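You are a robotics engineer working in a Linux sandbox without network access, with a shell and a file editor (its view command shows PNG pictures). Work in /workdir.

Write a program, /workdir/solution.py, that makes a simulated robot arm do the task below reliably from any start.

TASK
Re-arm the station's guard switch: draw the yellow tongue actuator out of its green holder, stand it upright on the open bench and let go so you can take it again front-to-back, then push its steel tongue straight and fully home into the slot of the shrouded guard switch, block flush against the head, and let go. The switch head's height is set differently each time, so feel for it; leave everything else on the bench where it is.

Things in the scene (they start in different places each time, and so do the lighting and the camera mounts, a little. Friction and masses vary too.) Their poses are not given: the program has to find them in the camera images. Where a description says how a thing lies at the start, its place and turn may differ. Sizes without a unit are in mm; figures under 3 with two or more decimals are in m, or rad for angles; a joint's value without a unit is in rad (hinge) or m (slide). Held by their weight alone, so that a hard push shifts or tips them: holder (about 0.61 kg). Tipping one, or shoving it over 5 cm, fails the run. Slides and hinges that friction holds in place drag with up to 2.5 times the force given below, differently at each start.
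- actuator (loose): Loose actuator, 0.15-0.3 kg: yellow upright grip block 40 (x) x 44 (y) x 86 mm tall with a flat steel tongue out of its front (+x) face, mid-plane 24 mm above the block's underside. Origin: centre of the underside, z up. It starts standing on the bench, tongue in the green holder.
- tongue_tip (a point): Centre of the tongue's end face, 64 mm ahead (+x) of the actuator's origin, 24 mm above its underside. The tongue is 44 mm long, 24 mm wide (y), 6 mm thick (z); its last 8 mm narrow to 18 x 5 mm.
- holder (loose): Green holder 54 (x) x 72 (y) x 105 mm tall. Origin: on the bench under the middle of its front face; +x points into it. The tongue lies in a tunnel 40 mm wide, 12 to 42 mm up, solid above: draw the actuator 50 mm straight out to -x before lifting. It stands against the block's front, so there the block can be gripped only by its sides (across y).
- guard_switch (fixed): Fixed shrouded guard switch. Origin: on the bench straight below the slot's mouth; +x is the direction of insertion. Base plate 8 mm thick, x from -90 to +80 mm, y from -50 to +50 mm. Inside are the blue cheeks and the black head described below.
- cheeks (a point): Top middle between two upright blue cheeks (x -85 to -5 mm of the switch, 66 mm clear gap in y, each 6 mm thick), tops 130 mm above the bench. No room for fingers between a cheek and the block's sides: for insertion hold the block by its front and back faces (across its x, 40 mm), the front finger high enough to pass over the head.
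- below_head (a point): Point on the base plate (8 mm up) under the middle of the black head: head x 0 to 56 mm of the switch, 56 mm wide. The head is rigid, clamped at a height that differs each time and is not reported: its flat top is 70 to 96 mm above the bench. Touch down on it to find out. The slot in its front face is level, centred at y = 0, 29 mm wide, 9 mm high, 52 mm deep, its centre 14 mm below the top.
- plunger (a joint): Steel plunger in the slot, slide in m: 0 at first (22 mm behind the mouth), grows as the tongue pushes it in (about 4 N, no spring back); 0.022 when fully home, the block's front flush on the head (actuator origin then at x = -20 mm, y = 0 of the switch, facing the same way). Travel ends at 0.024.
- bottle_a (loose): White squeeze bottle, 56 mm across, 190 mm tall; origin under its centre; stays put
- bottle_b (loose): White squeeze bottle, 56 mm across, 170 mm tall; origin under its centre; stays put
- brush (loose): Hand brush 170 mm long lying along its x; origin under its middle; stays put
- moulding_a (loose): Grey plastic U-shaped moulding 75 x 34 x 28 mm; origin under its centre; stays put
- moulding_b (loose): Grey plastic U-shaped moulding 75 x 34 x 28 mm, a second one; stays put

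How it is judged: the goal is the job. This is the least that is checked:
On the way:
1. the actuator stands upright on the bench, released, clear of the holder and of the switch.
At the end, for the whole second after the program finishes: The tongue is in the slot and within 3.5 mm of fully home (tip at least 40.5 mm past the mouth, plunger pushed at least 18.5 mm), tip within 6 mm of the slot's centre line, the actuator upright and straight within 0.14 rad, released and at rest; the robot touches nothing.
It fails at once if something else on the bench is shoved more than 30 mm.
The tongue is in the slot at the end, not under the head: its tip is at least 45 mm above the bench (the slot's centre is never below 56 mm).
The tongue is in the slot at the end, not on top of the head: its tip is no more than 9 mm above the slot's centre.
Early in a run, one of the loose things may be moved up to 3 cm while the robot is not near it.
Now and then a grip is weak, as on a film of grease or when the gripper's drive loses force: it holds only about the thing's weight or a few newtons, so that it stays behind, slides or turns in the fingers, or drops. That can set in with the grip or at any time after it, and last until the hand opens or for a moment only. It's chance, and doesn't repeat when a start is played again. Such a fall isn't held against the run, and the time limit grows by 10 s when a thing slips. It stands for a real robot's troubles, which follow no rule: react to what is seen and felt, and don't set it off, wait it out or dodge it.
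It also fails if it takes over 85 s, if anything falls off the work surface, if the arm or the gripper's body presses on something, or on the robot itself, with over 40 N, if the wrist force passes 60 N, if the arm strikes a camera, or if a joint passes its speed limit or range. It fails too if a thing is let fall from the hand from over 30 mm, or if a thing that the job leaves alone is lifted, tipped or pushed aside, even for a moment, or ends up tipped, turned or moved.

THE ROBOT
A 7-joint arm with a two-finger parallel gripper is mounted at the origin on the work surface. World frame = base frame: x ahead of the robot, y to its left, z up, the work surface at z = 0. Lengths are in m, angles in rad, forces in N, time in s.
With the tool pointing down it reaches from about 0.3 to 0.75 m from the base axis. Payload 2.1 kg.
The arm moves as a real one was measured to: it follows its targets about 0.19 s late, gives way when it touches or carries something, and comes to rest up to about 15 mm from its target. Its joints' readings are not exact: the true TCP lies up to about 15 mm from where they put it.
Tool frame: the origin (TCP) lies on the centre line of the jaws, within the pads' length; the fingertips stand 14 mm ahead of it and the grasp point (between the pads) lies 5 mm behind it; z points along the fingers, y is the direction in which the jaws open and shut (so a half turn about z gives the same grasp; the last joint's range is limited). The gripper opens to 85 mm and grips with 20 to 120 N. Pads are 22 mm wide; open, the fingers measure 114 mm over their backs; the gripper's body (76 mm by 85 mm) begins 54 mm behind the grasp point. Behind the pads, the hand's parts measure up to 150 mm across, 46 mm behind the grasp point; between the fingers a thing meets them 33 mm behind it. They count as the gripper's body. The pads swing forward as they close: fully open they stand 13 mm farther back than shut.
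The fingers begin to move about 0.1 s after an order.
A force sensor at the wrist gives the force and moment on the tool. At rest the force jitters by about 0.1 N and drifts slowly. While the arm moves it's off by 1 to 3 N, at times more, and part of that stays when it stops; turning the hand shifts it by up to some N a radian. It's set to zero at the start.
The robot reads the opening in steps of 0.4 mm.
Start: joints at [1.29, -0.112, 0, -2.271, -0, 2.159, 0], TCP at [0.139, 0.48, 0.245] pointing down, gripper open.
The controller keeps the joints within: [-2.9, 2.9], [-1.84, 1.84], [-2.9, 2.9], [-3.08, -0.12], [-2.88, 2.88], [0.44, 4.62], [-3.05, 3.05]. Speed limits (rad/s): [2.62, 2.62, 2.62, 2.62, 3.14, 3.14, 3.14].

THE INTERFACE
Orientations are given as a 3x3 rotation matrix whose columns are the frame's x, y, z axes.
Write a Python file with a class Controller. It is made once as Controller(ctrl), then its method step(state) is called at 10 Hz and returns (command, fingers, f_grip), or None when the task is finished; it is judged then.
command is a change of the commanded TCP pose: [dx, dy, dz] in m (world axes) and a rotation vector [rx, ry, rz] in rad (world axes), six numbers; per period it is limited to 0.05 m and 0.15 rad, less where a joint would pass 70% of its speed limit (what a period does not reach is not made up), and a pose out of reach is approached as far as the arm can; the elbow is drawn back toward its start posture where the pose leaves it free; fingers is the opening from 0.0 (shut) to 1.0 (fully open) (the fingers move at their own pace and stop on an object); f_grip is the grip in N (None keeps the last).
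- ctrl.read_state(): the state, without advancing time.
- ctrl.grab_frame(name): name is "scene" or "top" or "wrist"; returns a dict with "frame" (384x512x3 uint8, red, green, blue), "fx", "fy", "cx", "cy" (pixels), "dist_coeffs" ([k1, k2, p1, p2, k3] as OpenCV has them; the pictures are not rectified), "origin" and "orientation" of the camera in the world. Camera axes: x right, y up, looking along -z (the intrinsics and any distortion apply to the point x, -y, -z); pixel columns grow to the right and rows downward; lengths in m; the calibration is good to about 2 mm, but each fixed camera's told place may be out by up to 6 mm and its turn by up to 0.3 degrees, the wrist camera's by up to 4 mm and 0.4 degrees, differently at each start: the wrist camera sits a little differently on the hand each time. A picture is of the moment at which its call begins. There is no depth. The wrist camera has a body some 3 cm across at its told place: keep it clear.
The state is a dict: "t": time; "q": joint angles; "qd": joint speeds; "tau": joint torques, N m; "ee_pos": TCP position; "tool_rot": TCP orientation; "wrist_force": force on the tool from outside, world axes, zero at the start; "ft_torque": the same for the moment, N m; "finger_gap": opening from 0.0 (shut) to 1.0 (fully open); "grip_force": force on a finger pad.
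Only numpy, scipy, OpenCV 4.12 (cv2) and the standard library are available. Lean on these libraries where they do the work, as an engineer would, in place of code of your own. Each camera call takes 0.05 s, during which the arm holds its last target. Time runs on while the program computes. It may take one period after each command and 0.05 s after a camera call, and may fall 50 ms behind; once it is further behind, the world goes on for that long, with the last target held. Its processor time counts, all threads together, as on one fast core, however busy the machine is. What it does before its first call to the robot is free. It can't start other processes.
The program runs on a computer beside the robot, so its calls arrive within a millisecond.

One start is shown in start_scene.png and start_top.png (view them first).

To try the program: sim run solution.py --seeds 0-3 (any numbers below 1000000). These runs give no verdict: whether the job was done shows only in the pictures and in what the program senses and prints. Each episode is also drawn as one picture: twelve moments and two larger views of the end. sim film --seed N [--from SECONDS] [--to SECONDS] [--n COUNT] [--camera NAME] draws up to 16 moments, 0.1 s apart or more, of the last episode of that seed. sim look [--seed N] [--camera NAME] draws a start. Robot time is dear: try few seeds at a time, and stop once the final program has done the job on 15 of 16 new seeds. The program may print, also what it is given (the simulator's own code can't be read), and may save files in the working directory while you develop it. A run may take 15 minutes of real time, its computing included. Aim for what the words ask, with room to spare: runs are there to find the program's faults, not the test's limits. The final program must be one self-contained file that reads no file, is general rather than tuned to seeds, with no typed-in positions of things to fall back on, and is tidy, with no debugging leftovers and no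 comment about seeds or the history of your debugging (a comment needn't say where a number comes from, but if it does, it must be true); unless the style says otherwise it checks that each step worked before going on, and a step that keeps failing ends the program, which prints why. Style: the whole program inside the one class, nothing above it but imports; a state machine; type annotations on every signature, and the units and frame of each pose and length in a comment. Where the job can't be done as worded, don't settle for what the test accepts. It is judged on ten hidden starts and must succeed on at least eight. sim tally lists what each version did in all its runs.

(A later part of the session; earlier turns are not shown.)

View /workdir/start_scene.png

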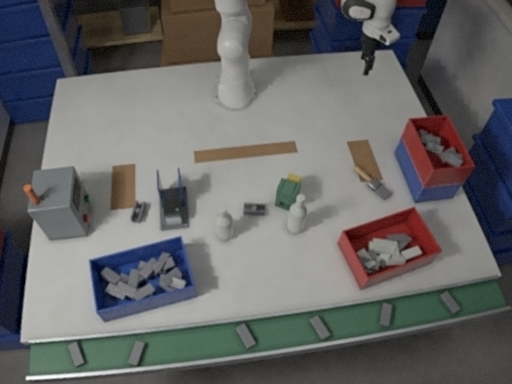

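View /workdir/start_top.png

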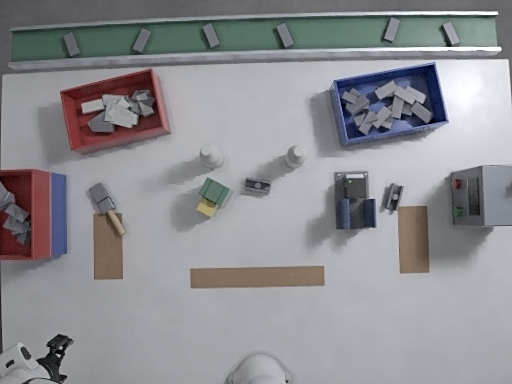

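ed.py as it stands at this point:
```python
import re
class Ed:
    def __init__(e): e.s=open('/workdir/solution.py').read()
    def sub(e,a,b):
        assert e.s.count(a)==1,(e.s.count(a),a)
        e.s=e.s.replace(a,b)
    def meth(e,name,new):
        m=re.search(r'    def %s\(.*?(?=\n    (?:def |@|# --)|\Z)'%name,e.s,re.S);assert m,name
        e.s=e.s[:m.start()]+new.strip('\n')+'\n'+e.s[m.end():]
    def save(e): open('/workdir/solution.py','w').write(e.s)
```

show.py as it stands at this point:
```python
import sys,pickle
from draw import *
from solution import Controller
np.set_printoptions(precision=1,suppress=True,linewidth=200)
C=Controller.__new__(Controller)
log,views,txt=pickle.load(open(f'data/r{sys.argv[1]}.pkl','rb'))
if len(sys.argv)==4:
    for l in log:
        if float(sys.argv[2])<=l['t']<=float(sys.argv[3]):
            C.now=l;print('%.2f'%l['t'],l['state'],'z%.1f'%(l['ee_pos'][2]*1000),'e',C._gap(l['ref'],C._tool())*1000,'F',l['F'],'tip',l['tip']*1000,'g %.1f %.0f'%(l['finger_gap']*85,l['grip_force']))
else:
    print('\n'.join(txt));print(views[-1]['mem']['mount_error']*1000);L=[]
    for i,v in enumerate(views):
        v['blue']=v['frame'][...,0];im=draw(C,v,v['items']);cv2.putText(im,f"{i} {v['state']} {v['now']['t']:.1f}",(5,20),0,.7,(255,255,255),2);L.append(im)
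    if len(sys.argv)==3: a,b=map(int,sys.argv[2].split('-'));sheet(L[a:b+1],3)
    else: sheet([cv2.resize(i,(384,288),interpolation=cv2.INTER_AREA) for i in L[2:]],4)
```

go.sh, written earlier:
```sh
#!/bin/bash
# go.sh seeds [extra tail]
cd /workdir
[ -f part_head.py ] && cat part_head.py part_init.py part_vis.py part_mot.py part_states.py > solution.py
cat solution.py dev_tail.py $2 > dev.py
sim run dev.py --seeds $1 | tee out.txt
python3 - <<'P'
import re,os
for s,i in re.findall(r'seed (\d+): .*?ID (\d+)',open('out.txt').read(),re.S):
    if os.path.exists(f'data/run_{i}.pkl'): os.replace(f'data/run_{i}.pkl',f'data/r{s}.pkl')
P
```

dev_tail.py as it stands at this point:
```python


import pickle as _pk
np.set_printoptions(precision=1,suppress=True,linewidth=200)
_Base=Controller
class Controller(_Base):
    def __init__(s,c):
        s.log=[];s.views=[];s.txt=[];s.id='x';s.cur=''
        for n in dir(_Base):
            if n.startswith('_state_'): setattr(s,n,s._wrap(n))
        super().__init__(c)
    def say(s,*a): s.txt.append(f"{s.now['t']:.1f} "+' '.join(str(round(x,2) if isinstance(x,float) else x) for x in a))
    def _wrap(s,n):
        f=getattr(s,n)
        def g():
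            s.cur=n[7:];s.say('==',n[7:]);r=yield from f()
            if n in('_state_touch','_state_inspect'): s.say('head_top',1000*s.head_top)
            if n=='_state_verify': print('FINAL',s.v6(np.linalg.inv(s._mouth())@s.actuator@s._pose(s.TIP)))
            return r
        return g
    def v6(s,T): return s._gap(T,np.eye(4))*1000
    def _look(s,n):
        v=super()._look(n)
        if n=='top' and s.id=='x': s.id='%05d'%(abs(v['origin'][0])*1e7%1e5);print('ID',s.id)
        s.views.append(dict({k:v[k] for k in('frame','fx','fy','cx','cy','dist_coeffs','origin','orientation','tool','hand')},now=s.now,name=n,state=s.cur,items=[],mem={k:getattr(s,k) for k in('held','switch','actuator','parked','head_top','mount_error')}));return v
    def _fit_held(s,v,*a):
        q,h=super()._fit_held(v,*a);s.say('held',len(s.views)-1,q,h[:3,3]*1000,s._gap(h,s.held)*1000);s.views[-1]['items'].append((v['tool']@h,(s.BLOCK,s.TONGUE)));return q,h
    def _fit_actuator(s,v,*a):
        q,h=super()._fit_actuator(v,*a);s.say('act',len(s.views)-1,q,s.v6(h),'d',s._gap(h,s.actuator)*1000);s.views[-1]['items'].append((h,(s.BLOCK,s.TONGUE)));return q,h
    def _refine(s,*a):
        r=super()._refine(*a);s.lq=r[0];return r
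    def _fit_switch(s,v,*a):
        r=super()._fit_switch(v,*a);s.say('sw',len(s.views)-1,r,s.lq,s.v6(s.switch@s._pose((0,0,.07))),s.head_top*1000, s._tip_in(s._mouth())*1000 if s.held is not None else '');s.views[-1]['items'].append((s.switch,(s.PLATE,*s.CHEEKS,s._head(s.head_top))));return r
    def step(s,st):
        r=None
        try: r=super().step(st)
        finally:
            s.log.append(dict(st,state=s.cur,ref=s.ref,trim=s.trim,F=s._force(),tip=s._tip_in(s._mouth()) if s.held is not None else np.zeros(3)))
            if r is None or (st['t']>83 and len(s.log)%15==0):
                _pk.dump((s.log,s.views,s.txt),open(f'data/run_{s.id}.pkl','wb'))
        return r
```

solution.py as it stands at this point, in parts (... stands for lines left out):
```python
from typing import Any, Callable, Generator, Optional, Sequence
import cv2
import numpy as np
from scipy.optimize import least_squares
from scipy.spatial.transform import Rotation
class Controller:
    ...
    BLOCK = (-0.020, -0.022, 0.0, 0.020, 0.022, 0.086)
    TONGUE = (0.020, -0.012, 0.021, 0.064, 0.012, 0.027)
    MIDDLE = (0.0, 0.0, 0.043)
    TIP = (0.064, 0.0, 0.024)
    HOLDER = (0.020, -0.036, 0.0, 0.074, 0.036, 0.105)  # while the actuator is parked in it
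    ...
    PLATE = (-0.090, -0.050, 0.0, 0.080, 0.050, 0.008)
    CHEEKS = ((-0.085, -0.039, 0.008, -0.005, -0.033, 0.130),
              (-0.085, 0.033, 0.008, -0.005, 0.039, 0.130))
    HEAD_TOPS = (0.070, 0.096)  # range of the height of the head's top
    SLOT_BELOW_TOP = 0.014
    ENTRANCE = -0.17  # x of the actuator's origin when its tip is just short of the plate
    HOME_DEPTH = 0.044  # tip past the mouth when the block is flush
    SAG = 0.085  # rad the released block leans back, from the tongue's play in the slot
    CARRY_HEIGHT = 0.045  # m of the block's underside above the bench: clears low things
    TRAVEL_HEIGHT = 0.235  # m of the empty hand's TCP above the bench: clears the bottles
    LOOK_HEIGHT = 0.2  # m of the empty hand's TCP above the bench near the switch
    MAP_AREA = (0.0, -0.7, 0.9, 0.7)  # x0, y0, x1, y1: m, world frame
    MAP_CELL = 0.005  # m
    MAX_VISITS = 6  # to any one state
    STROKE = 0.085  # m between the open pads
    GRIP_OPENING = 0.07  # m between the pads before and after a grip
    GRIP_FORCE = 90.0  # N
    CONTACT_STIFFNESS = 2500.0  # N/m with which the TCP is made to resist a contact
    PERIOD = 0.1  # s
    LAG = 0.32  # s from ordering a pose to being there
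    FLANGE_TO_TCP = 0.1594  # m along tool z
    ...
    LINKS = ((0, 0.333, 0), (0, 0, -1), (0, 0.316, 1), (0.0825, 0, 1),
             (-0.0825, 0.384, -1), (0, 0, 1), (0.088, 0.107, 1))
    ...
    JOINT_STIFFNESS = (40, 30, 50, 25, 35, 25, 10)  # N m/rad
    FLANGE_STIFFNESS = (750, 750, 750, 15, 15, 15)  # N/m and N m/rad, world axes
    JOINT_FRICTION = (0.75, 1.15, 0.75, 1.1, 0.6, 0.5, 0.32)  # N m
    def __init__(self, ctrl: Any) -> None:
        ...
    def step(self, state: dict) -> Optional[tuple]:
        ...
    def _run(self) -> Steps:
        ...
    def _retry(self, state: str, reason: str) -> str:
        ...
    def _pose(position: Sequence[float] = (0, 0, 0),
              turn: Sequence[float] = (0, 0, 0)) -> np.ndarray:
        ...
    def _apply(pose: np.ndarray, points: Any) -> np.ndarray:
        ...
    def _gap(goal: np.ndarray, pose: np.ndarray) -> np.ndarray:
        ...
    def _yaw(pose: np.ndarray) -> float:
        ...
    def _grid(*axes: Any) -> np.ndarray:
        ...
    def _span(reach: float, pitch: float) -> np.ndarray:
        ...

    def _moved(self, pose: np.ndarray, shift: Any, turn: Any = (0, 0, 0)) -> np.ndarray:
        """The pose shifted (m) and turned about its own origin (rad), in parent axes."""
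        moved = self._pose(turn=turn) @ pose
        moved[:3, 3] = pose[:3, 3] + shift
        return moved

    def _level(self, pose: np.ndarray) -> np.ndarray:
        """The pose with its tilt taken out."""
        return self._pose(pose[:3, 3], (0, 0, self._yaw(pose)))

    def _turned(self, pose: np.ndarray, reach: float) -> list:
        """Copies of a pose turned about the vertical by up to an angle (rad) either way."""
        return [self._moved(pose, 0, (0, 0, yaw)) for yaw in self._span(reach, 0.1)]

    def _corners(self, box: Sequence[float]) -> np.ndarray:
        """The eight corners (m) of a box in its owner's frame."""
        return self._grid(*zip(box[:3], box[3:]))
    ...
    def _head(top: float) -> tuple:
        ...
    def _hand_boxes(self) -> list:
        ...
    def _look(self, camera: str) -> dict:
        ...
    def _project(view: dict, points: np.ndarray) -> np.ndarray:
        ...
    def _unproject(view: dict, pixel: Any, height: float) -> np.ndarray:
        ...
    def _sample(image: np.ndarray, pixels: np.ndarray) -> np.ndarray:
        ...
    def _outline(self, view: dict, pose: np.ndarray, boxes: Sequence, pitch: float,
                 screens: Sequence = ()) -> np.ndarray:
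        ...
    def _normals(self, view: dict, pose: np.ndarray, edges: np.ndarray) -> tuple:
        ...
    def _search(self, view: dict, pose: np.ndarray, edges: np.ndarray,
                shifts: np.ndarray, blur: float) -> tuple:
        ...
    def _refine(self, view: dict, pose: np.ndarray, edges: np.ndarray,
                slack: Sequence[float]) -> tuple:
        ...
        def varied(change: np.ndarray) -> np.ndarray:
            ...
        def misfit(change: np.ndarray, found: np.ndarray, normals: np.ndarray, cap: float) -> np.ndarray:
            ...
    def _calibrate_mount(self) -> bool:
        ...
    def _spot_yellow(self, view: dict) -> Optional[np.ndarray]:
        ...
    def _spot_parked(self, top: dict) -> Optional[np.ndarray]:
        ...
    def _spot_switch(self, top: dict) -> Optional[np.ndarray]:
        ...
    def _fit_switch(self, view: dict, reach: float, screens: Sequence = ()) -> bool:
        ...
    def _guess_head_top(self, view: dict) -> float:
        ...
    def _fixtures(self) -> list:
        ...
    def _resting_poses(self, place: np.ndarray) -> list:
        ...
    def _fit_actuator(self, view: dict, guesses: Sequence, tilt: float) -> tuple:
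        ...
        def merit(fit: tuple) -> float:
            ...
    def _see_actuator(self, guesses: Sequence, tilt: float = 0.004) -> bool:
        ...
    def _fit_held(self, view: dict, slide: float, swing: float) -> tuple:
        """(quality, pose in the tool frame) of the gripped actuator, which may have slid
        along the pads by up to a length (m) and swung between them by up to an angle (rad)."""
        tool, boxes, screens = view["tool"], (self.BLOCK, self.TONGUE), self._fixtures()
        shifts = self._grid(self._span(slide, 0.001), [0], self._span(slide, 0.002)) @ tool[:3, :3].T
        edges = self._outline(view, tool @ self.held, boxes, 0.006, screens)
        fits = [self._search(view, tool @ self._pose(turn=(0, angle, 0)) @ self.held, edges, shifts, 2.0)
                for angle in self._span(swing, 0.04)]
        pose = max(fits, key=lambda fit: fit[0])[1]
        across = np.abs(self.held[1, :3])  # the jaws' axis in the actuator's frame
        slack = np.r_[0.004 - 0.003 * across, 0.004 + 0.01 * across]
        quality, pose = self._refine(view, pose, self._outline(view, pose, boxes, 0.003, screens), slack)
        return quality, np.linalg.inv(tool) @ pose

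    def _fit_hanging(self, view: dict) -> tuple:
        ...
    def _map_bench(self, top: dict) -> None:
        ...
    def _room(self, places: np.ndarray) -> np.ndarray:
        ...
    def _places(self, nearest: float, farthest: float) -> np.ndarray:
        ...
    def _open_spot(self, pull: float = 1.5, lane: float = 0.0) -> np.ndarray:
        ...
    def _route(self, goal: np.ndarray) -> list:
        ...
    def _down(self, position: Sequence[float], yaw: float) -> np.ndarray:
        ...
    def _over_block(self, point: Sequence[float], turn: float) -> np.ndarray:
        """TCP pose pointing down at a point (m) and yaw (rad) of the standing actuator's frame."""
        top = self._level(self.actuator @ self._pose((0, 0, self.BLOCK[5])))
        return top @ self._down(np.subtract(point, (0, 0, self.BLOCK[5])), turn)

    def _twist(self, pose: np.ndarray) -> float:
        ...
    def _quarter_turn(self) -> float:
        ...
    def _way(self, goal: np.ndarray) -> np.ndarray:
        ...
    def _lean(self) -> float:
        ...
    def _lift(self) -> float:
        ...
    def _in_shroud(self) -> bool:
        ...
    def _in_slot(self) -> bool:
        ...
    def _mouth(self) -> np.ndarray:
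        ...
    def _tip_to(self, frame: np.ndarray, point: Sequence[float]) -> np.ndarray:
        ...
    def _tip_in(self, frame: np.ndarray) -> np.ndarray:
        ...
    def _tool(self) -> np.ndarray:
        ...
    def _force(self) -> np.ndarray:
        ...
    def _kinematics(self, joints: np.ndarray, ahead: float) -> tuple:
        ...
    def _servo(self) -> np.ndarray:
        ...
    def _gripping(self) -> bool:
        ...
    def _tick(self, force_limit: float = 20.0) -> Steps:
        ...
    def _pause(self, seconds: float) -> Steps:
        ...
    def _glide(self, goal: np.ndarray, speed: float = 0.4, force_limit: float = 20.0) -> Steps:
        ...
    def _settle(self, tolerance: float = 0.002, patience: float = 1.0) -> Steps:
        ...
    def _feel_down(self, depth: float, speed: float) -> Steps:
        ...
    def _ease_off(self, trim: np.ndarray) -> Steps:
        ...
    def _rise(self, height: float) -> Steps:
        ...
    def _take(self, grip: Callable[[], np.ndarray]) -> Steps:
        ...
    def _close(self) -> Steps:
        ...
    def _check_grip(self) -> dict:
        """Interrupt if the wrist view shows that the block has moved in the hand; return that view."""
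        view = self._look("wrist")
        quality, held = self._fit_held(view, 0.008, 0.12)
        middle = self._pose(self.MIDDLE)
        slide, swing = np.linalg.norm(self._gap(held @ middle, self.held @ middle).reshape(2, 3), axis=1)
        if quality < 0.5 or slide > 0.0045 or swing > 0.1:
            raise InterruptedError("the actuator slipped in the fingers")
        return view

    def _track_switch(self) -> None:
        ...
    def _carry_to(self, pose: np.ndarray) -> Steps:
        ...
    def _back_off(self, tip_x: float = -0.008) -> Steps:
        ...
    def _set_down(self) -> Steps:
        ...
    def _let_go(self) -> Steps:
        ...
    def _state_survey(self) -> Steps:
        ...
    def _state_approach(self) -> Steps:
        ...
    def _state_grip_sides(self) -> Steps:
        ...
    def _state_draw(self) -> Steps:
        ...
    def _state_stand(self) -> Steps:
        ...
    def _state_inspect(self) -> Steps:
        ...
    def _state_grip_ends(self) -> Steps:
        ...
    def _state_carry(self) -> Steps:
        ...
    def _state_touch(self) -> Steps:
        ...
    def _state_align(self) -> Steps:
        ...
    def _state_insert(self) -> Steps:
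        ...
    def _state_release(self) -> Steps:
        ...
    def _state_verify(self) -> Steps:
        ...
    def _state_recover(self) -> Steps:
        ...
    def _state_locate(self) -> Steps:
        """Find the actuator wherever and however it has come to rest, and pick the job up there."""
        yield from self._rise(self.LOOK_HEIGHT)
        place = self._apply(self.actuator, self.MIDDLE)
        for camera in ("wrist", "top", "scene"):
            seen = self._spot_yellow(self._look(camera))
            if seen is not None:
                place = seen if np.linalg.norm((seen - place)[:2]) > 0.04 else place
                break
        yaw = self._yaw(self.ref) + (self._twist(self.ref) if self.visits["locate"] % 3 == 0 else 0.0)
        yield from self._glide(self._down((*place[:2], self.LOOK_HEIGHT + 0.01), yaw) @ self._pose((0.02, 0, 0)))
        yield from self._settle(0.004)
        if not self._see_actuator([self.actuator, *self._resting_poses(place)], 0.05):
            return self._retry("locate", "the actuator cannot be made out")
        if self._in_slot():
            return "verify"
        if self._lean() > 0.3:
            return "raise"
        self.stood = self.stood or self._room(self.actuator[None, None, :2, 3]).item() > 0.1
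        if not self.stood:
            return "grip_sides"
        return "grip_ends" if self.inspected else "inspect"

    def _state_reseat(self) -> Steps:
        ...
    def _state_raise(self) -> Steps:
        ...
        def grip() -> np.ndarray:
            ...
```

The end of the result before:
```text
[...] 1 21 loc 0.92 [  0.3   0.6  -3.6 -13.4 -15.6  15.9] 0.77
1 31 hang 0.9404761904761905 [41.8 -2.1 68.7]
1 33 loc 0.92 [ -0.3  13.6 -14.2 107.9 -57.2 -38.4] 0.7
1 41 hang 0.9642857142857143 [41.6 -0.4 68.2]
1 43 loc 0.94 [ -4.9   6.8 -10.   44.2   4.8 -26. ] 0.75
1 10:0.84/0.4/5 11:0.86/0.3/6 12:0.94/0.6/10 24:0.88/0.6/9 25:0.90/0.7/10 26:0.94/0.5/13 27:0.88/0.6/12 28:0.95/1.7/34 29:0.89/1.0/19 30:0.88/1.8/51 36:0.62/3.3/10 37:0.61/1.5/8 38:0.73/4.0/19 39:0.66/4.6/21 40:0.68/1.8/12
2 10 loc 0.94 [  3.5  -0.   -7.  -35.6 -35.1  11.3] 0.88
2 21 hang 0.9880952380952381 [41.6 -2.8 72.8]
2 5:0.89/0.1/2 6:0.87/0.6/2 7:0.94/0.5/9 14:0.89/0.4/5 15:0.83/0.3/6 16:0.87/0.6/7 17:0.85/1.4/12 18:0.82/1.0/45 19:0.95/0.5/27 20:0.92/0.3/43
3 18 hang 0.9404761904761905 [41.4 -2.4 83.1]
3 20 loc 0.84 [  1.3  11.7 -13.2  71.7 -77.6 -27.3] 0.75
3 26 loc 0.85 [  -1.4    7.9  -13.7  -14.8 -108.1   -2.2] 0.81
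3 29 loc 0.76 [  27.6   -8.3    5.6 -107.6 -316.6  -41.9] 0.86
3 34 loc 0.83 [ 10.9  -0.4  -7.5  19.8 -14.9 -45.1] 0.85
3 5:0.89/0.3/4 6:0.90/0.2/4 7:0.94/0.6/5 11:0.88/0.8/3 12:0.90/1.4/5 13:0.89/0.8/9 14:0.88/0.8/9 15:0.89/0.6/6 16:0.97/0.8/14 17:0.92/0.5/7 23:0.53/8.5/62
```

```bash
cd /workdir; python3 - <<'E'
from ed import *
e=Ed()
e.sub('''        fits = [self._search(view, tool @ self._pose(turn=(0, angle, 0)) @ self.held, edges, shifts, 2.0)
                for angle in self._span(swing, 0.04)]
        pose = max(fits, key=lambda fit: fit[0])[1]
''','''        angles = self._span(swing, 0.04)
        scores, poses = zip(*(self._search(view, tool @ self._pose(turn=(0, angle, 0)) @ self.held, edges, shifts, 2.0)
                              for angle in angles))
        pose = poses[np.argmax(scores - np.minimum(0.5 * np.abs(angles), 0.05))]  # a swing must show clearly
''')
e.sub("0.008, 0.12)","0.008, 0.16)");e.sub("swing > 0.1:","swing > 0.12:")
e.sub('''        top = self._level(self.actuator @ self._pose((0, 0, self.BLOCK[5])))
        return top @ self._down(np.subtract(point, (0, 0, self.BLOCK[5])), turn)
''','''        return self._level(self.actuator) @ self._down(point, turn)
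''')
e.meth('_level','''
    def _level(self, pose: np.ndarray) -> np.ndarray:
        """An actuator pose with its tilt taken out, the block's top staying where it is."""
        top = (0, 0, self.BLOCK[5])
        return self._pose(self._apply(pose, top) - top, (0, 0, self._yaw(pose)))
''')
e.sub('''            return "raise"
''','''            return "raise"
        if self._lean() < 0.12:
            self.actuator = self._level(self.actuator)
''')
e.save()
E
python3 - <<'E'
s=open('/workdir/dev_tail.py').read()
s=s.replace("    def _refine(s","""    def _fit_hanging(s,v):
        q,h=super()._fit_hanging(v);s.say('hang',q);s.views[-1]['items'].append((h,(s.BLOCK,)));return q,h
    def _refine(s""")
s=s.replace("            if r is None or","            if r is None: print('WEAK',[(round(l['t'],1),l['state']) for k,l in zip(s.log,s.log[1:]) if l['tip'].any() and l['grip_force']<45 and (k['grip_force']>=45 or not k['tip'].any())])\n            if r is None or")
open('/workdir/dev_tail.py','w').write(s)
E
./go.sh 3-6; python3 show.py 3 38.5 47 | awk 'NR>18'
```

```text
seed 3: ran (48.0 s, 0.55 s of it while the program computed)
  peaks (forces smoothed over 0.04 s; joint_speed as a share of its limit): {'wrist_N': 20.51, 'joint_speed': 0.32}
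  printed:
    ID 71987
    Done: the tip is seen 41.4 mm past the mouth.
    FINAL [ 41.4  -1.9   1.9  -0.  -84.9   0.1]
    WEAK []
seed 4: ran (70.15 s, 1.3 s of it while the program computed)
  peaks (forces smoothed over 0.04 s; joint_speed as a share of its limit): {'wrist_N': 21.27, 'joint_speed': 0.37}
  printed:
    ID 37957
    36.2 s: the actuator slipped in the fingers during 'align'; going to 'recover'.
    Done: the tip is seen 42.1 mm past the mouth.
    FINAL [ 42.1   0.2   7.8   0.2 -85.   -2.3]
    WEAK []
seed 5: ran (46.54 s, 0.49 s of it while the program computed)
  peaks (forces smoothed over 0.04 s; joint_speed as a share of its limit): {'wrist_N': 20.53, 'joint_speed': 0.44}
  printed:
    ID 26929
    Done: the tip is seen 41.5 mm past the mouth.
    FINAL [ 41.6  -1.8   4.4  -0.2 -85.    6.5]
    WEAK []
seed 6: ran (69.28 s, 1.18 s of it while the program computed)
  peaks (forces smoothed over 0.04 s; joint_speed as a share of its limit): {'wrist_N': 20.34, 'joint_speed': 0.43}
  printed:
    ID 98595
    26.6 s: the actuator slipped in the fingers during 'carry'; going to 'recover'.
    36.8 s: the actuator slipped in the fingers during 'align'; going to 'recover'.
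    Done: the tip is seen 41.5 mm past the mouth.
    FINAL [ 41.6  -1.2   2.5   0.3 -85.   -6.3]
    WEAK []
seed 3 drawn, picture: /workdir/pics/film_28_3.png
seed 4 drawn, picture: /workdir/pics/film_28_4.png
seed 5 drawn, picture: /workdir/pics/film_28_5.png
seed 6 drawn, picture: /workdir/pics/film_28_6.png
4 run
40.38 insert z121.0 e [ 5.1 -1.5  0.3  1.1  3.  -1.2] F [-0.5 -0.1 -0.4] tip [12.2  0.   0. ] g 38.8 91
40.48 insert z120.8 e [ 5.  -1.6  0.5  0.5  3.  -0.9] F [-0.1  0.2 -0.3] tip [14.   0.1 -0.2] g 38.8 91
40.58 insert z120.8 e [ 4.9 -1.7  0.5 -0.2  3.3 -0.7] F [-0.9 -0.4 -0.1] tip [15.9  0.3 -0.2] g 38.8 91
40.67 insert z120.8 e [ 4.8 -1.9  0.5 -1.1  3.7 -0.4] F [-0.6 -0.1  0.2] tip [17.8  0.5 -0.2] g 38.8 91
40.77 insert z120.8 e [ 4.7 -2.1  0.5 -1.8  4.2 -0.3] F [-0.7  0.   0.2] tip [19.6  0.7 -0.2] g 38.8 91
40.88 insert z120.9 e [ 4.6 -2.2  0.5 -2.5  4.7 -0.3] F [-0.3  0.2  0.4] tip [21.4  0.9 -0.2] g 38.8 91
40.98 insert z120.7 e [ 5.8 -2.5  0.7 -2.5  2.5 -0.5] F [-1.4  0.4  0.2] tip [22.   0.8 -0.6] g 38.8 91
41.08 insert z120.4 e [ 7.4 -3.   1.  -2.   0.4 -1.1] F [-2.6  0.6  0.3] tip [22.   0.8 -0.9] g 38.8 91
41.17 insert z120.3 e [ 9.  -3.4  1.2 -1.2 -2.1 -1.7] F [-3.1  0.8  0.3] tip [22.1  0.7 -1.2] g 38.8 91
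41.27 insert z120.3 e [10.6 -3.8  1.2 -0.  -4.6 -2.7] F [-4.3  1.2  0.7] tip [22.1  0.6 -1.3] g 38.8 91
41.38 insert z120.4 e [12.2 -4.3  1.2  1.5 -6.7 -4. ] F [-5.   1.5  0.6] tip [22.2  0.6 -1.3] g 38.8 91
41.48 insert z120.3 e [13.8 -4.7  1.2  3.1 -8.6 -5.1] F [-6.2  1.8  0.6] tip [22.3  0.5 -1.5] g 38.8 91
41.58 insert z120.3 e [ 15.4  -5.1   1.3   4.4 -10.4  -6. ] F [-7.6  2.5  1.3] tip [22.4  0.4 -1.6] g 38.8 91
41.67 insert z120.2 e [ 17.   -5.6   1.4   4.7 -10.7  -6.5] F [-10.    2.4   2.4] tip [22.5  0.5 -1.7] g 38.8 91
41.77 insert z120.2 e [ 18.6  -6.1   1.4   4.7 -10.7  -7. ] F [-10.2   2.9   1.3] tip [22.7  0.5 -1.7] g 38.8 91
41.88 insert z120.2 e [ 19.2  -6.2   1.5   4.5 -10.3  -8. ] F [-10.3   2.8   1. ] tip [23.8  0.5 -1.7] g 38.8 91
41.98 insert z120.2 e [18.7 -6.1  1.5  4.  -9.6 -8.3] F [-9.9  3.7  0.9] tip [26.2  0.6 -1.7] g 38.8 91
42.08 insert z120.2 e [17.3 -5.8  1.5  3.3 -8.4 -7.8] F [-10.1   3.6   0.9] tip [29.5  0.7 -1.7] g 38.8 91
42.17 insert z120.2 e [15.5 -5.4  1.5  2.5 -7.1 -7.2] F [-9.7  3.8  0. ] tip [33.1  0.9 -1.7] g 38.8 91
42.27 insert z120.2 e [13.7 -5.   1.6  1.8 -5.8 -6.5] F [-10.6   4.    0.1] tip [36.8  1.  -1.7] g 38.8 91
42.38 insert z120.2 e [12.3 -4.7  1.6  1.1 -4.5 -5.7] F [-10.4   4.3   0.7] tip [40.1  1.1 -1.7] g 38.8 91
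42.48 insert z120.2 e [11.2 -4.4  1.7  0.6 -3.5 -5. ] F [-10.    3.8   0.1] tip [43.1  1.2 -1.7] g 38.8 91
42.58 insert z120.3 e [11.3 -4.5  1.6  0.6 -4.7 -3.8] F [-11.4   5.1  -0.5] tip [44.7  1.1 -1.7] g 38.8 91
42.67 insert z120.4 e [12.9 -5.   1.5  2.7 -7.6 -3.7] F [-12.2   5.4   0.7] tip [44.7  1.  -1.7] g 38.8 91
42.77 insert z120.5 e [ 14.5  -5.5   1.5   4.5 -10.2  -3.5] F [-13.5   5.5   0.8] tip [44.8  0.9 -1.8] g 38.8 91
42.88 insert z120.5 e [ 16.2  -6.1   1.5   4.4 -11.2  -3.1] F [-15.2   5.5   1.6] tip [44.8  0.9 -1.8] g 38.8 91
42.98 insert z120.5 e [ 17.8  -6.5   1.5   3.4 -11.7  -3.1] F [-17.    5.6   2.6] tip [44.8  0.9 -1.8] g 38.8 92
43.08 insert z120.6 e [0. 0. 0. 0. 0. 0.] F [-19.3   5.5   3.9] tip [44.9  1.  -1.8] g 38.8 92
43.17 insert z120.6 e [ 0.1 -0.   0.  -0.7 -0.8 -0. ] F [-18.    3.7   4.6] tip [44.8  1.  -1.9] g 38.8 92
43.27 insert z120.5 e [ 0.9 -0.2  0.1 -0.7 -1.  -0.5] F [-1.3  0.7  0.2] tip [44.  1. -2.] g 38.8 92
43.38 insert z120.4 e [ 0.9 -0.1  0.2 -1.6  0.3  0.1] F [-1.3  0.4  0. ] tip [44.   0.9 -2. ] g 38.8 92
43.48 release z120.5 e [ 0.9 -0.1  0.2 -1.6  0.3  0.2] F [-1.3  0.4  0.1] tip [0. 0. 0.] g 38.8 92
43.58 release z120.5 e [ 0.9 -0.1  0.2 -1.6  0.4  0.2] F [-1.3  0.4  0.1] tip [0. 0. 0.] g 38.8 92
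43.67 release z120.8 e [ 0.4 -0.3 -0.2 -2.   1.2  0.1] F [-2.6 -0.1  2.1] tip [0. 0. 0.] g 40.7 1
43.77 release z121.8 e [-0.5 -1.1 -1.2 -3.3  3.2 -0.1] F [-2.1 -0.   2. ] tip [0. 0. 0.] g 42.6 1
43.88 release z122.6 e [-1.4 -1.6 -2.  -4.3  5.  -0.3] F [-1.2  0.   1.9] tip [0. 0. 0.] g 45.0 0
43.98 release z123.1 e [-2.  -1.9 -2.5 -4.8  6.2 -0.5] F [-0.7 -0.2  2.5] tip [0. 0. 0.] g 46.9 0
44.08 release z123.1 e [-2.  -2.  -2.5 -4.8  6.3 -0.4] F [-0.7 -0.1  2.1] tip [0. 0. 0.] g 48.8 0
44.17 release z123.1 e [-2.  -1.9 -2.5 -4.7  6.3 -0.2] F [-0.7  0.   2.2] tip [0. 0. 0.] g 50.7 0
44.27 release z123.0 e [-1.9 -1.8 -2.3 -4.5  6.1 -0.1] F [-0.6  0.4  2.5] tip [0. 0. 0.] g 52.6 0
44.38 release z122.6 e [-1.6 -1.4 -2.  -3.9  5.4 -0. ] F [-0.9  0.2  3.1] tip [0. 0. 0.] g 54.9 0
44.48 release z122.3 e [-1.3 -1.1 -1.7 -3.4  4.7  0. ] F [-1.   0.5  3.2] tip [0. 0. 0.] g 56.9 0
44.58 release z122.0 e [-1.2 -0.6 -1.4 -2.9  4.3  0.6] F [-0.4  0.1  2.6] tip [0. 0. 0.] g 69.2 0
44.67 release z122.0 e [-1.5 -0.2 -1.4 -2.8  4.2  1.4] F [-0.2  0.1  2.3] tip [0. 0. 0.] g 69.9 0
44.77 release z121.9 e [-1.6  0.2 -1.2 -2.6  3.9  2.1] F [-0.1  0.2  2.5] tip [0. 0. 0.] g 69.9 0
44.88 release z121.8 e [-1.5  0.3 -1.1 -2.4  3.8  2.1] F [-0.1  0.1  2.5] tip [0. 0. 0.] g 69.9 0
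44.98 release z121.6 e [-1.3  0.4  0.5 -2.2  3.5  2. ] F [-0.4  0.   2.4] tip [0. 0. 0.] g 69.9 0
45.08 release z121.4 e [-1.2  0.5  4.7 -2.   3.1  2.1] F [-0.3  0.1  2.6] tip [0. 0. 0.] g 69.9 0
45.17 release z121.5 e [-1.2  0.5 10.9 -2.   3.2  2.1] F [-0.3  0.   2.4] tip [0. 0. 0.] g 69.9 0
45.27 release z122.1 e [-0.8  0.8 18.  -1.   1.7  2.1] F [-0.1  0.   1.8] tip [0. 0. 0.] g 69.9 0
45.38 release z124.9 e [-0.6  0.9 23.9  0.6 -0.7  2. ] F [0.3 0.3 1.9] tip [0. 0. 0.] g 69.9 0
45.48 release z130.5 e [-0.8  0.5 27.7  1.4 -2.2  1.6] F [-0.3  0.1  2.5] tip [0. 0. 0.] g 69.9 0
45.58 release z138.3 e [-1.   0.  29.1  1.6 -2.8  1.1] F [-0.3 -0.4  2.9] tip [0. 0. 0.] g 69.9 0
45.67 release z147.8 e [-1.3 -0.4 28.4  1.1 -2.7  0.7] F [-0.4 -0.7  3.3] tip [0. 0. 0.] g 69.9 0
45.77 release z157.8 e [-1.3 -0.6 26.1  0.5 -2.1  0.2] F [-0.1 -0.3  2.6] tip [0. 0. 0.] g 69.9 0
45.88 release z167.6 e [-1.1 -0.6 22.5 -0.1 -1.4 -0.2] F [-0.3 -0.4  3.1] tip [0. 0. 0.] g 69.9 0
45.98 release z176.6 e [-0.9 -0.4 17.6 -0.8 -0.5 -0.5] F [-0.5  0.2  2.9] tip [0. 0. 0.] g 69.9 0
46.08 release z184.3 e [-0.6 -0.3 11.3 -1.5  0.5 -0.8] F [-0.7  0.9  2.7] tip [0. 0. 0.] g 69.9 0
46.17 release z190.1 e [-0.3 -0.   5.5 -2.   1.5 -1.1] F [-0.1  0.3  2.6] tip [0. 0. 0.] g 69.9 0
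46.27 release z193.7 e [-0.   0.1  1.9 -2.5  2.4 -1.4] F [-0.5  0.   2.8] tip [0. 0. 0.] g 69.9 0
46.38 release z194.8 e [-0.   0.2  0.8 -2.4  2.7 -1.5] F [0.2 0.2 2.5] tip [0. 0. 0.] g 69.9 0
46.48 verify z194.6 e [ 0.3  0.4  1.  -1.4  1.7 -1.6] F [ 0.  -0.2  2.5] tip [0. 0. 0.] g 69.9 0
46.58 verify z194.6 e [ 0.5  0.5  1.  -0.7  0.9 -1.4] F [-0.1  0.1  2.2] tip [0. 0. 0.] g 69.9 0
```

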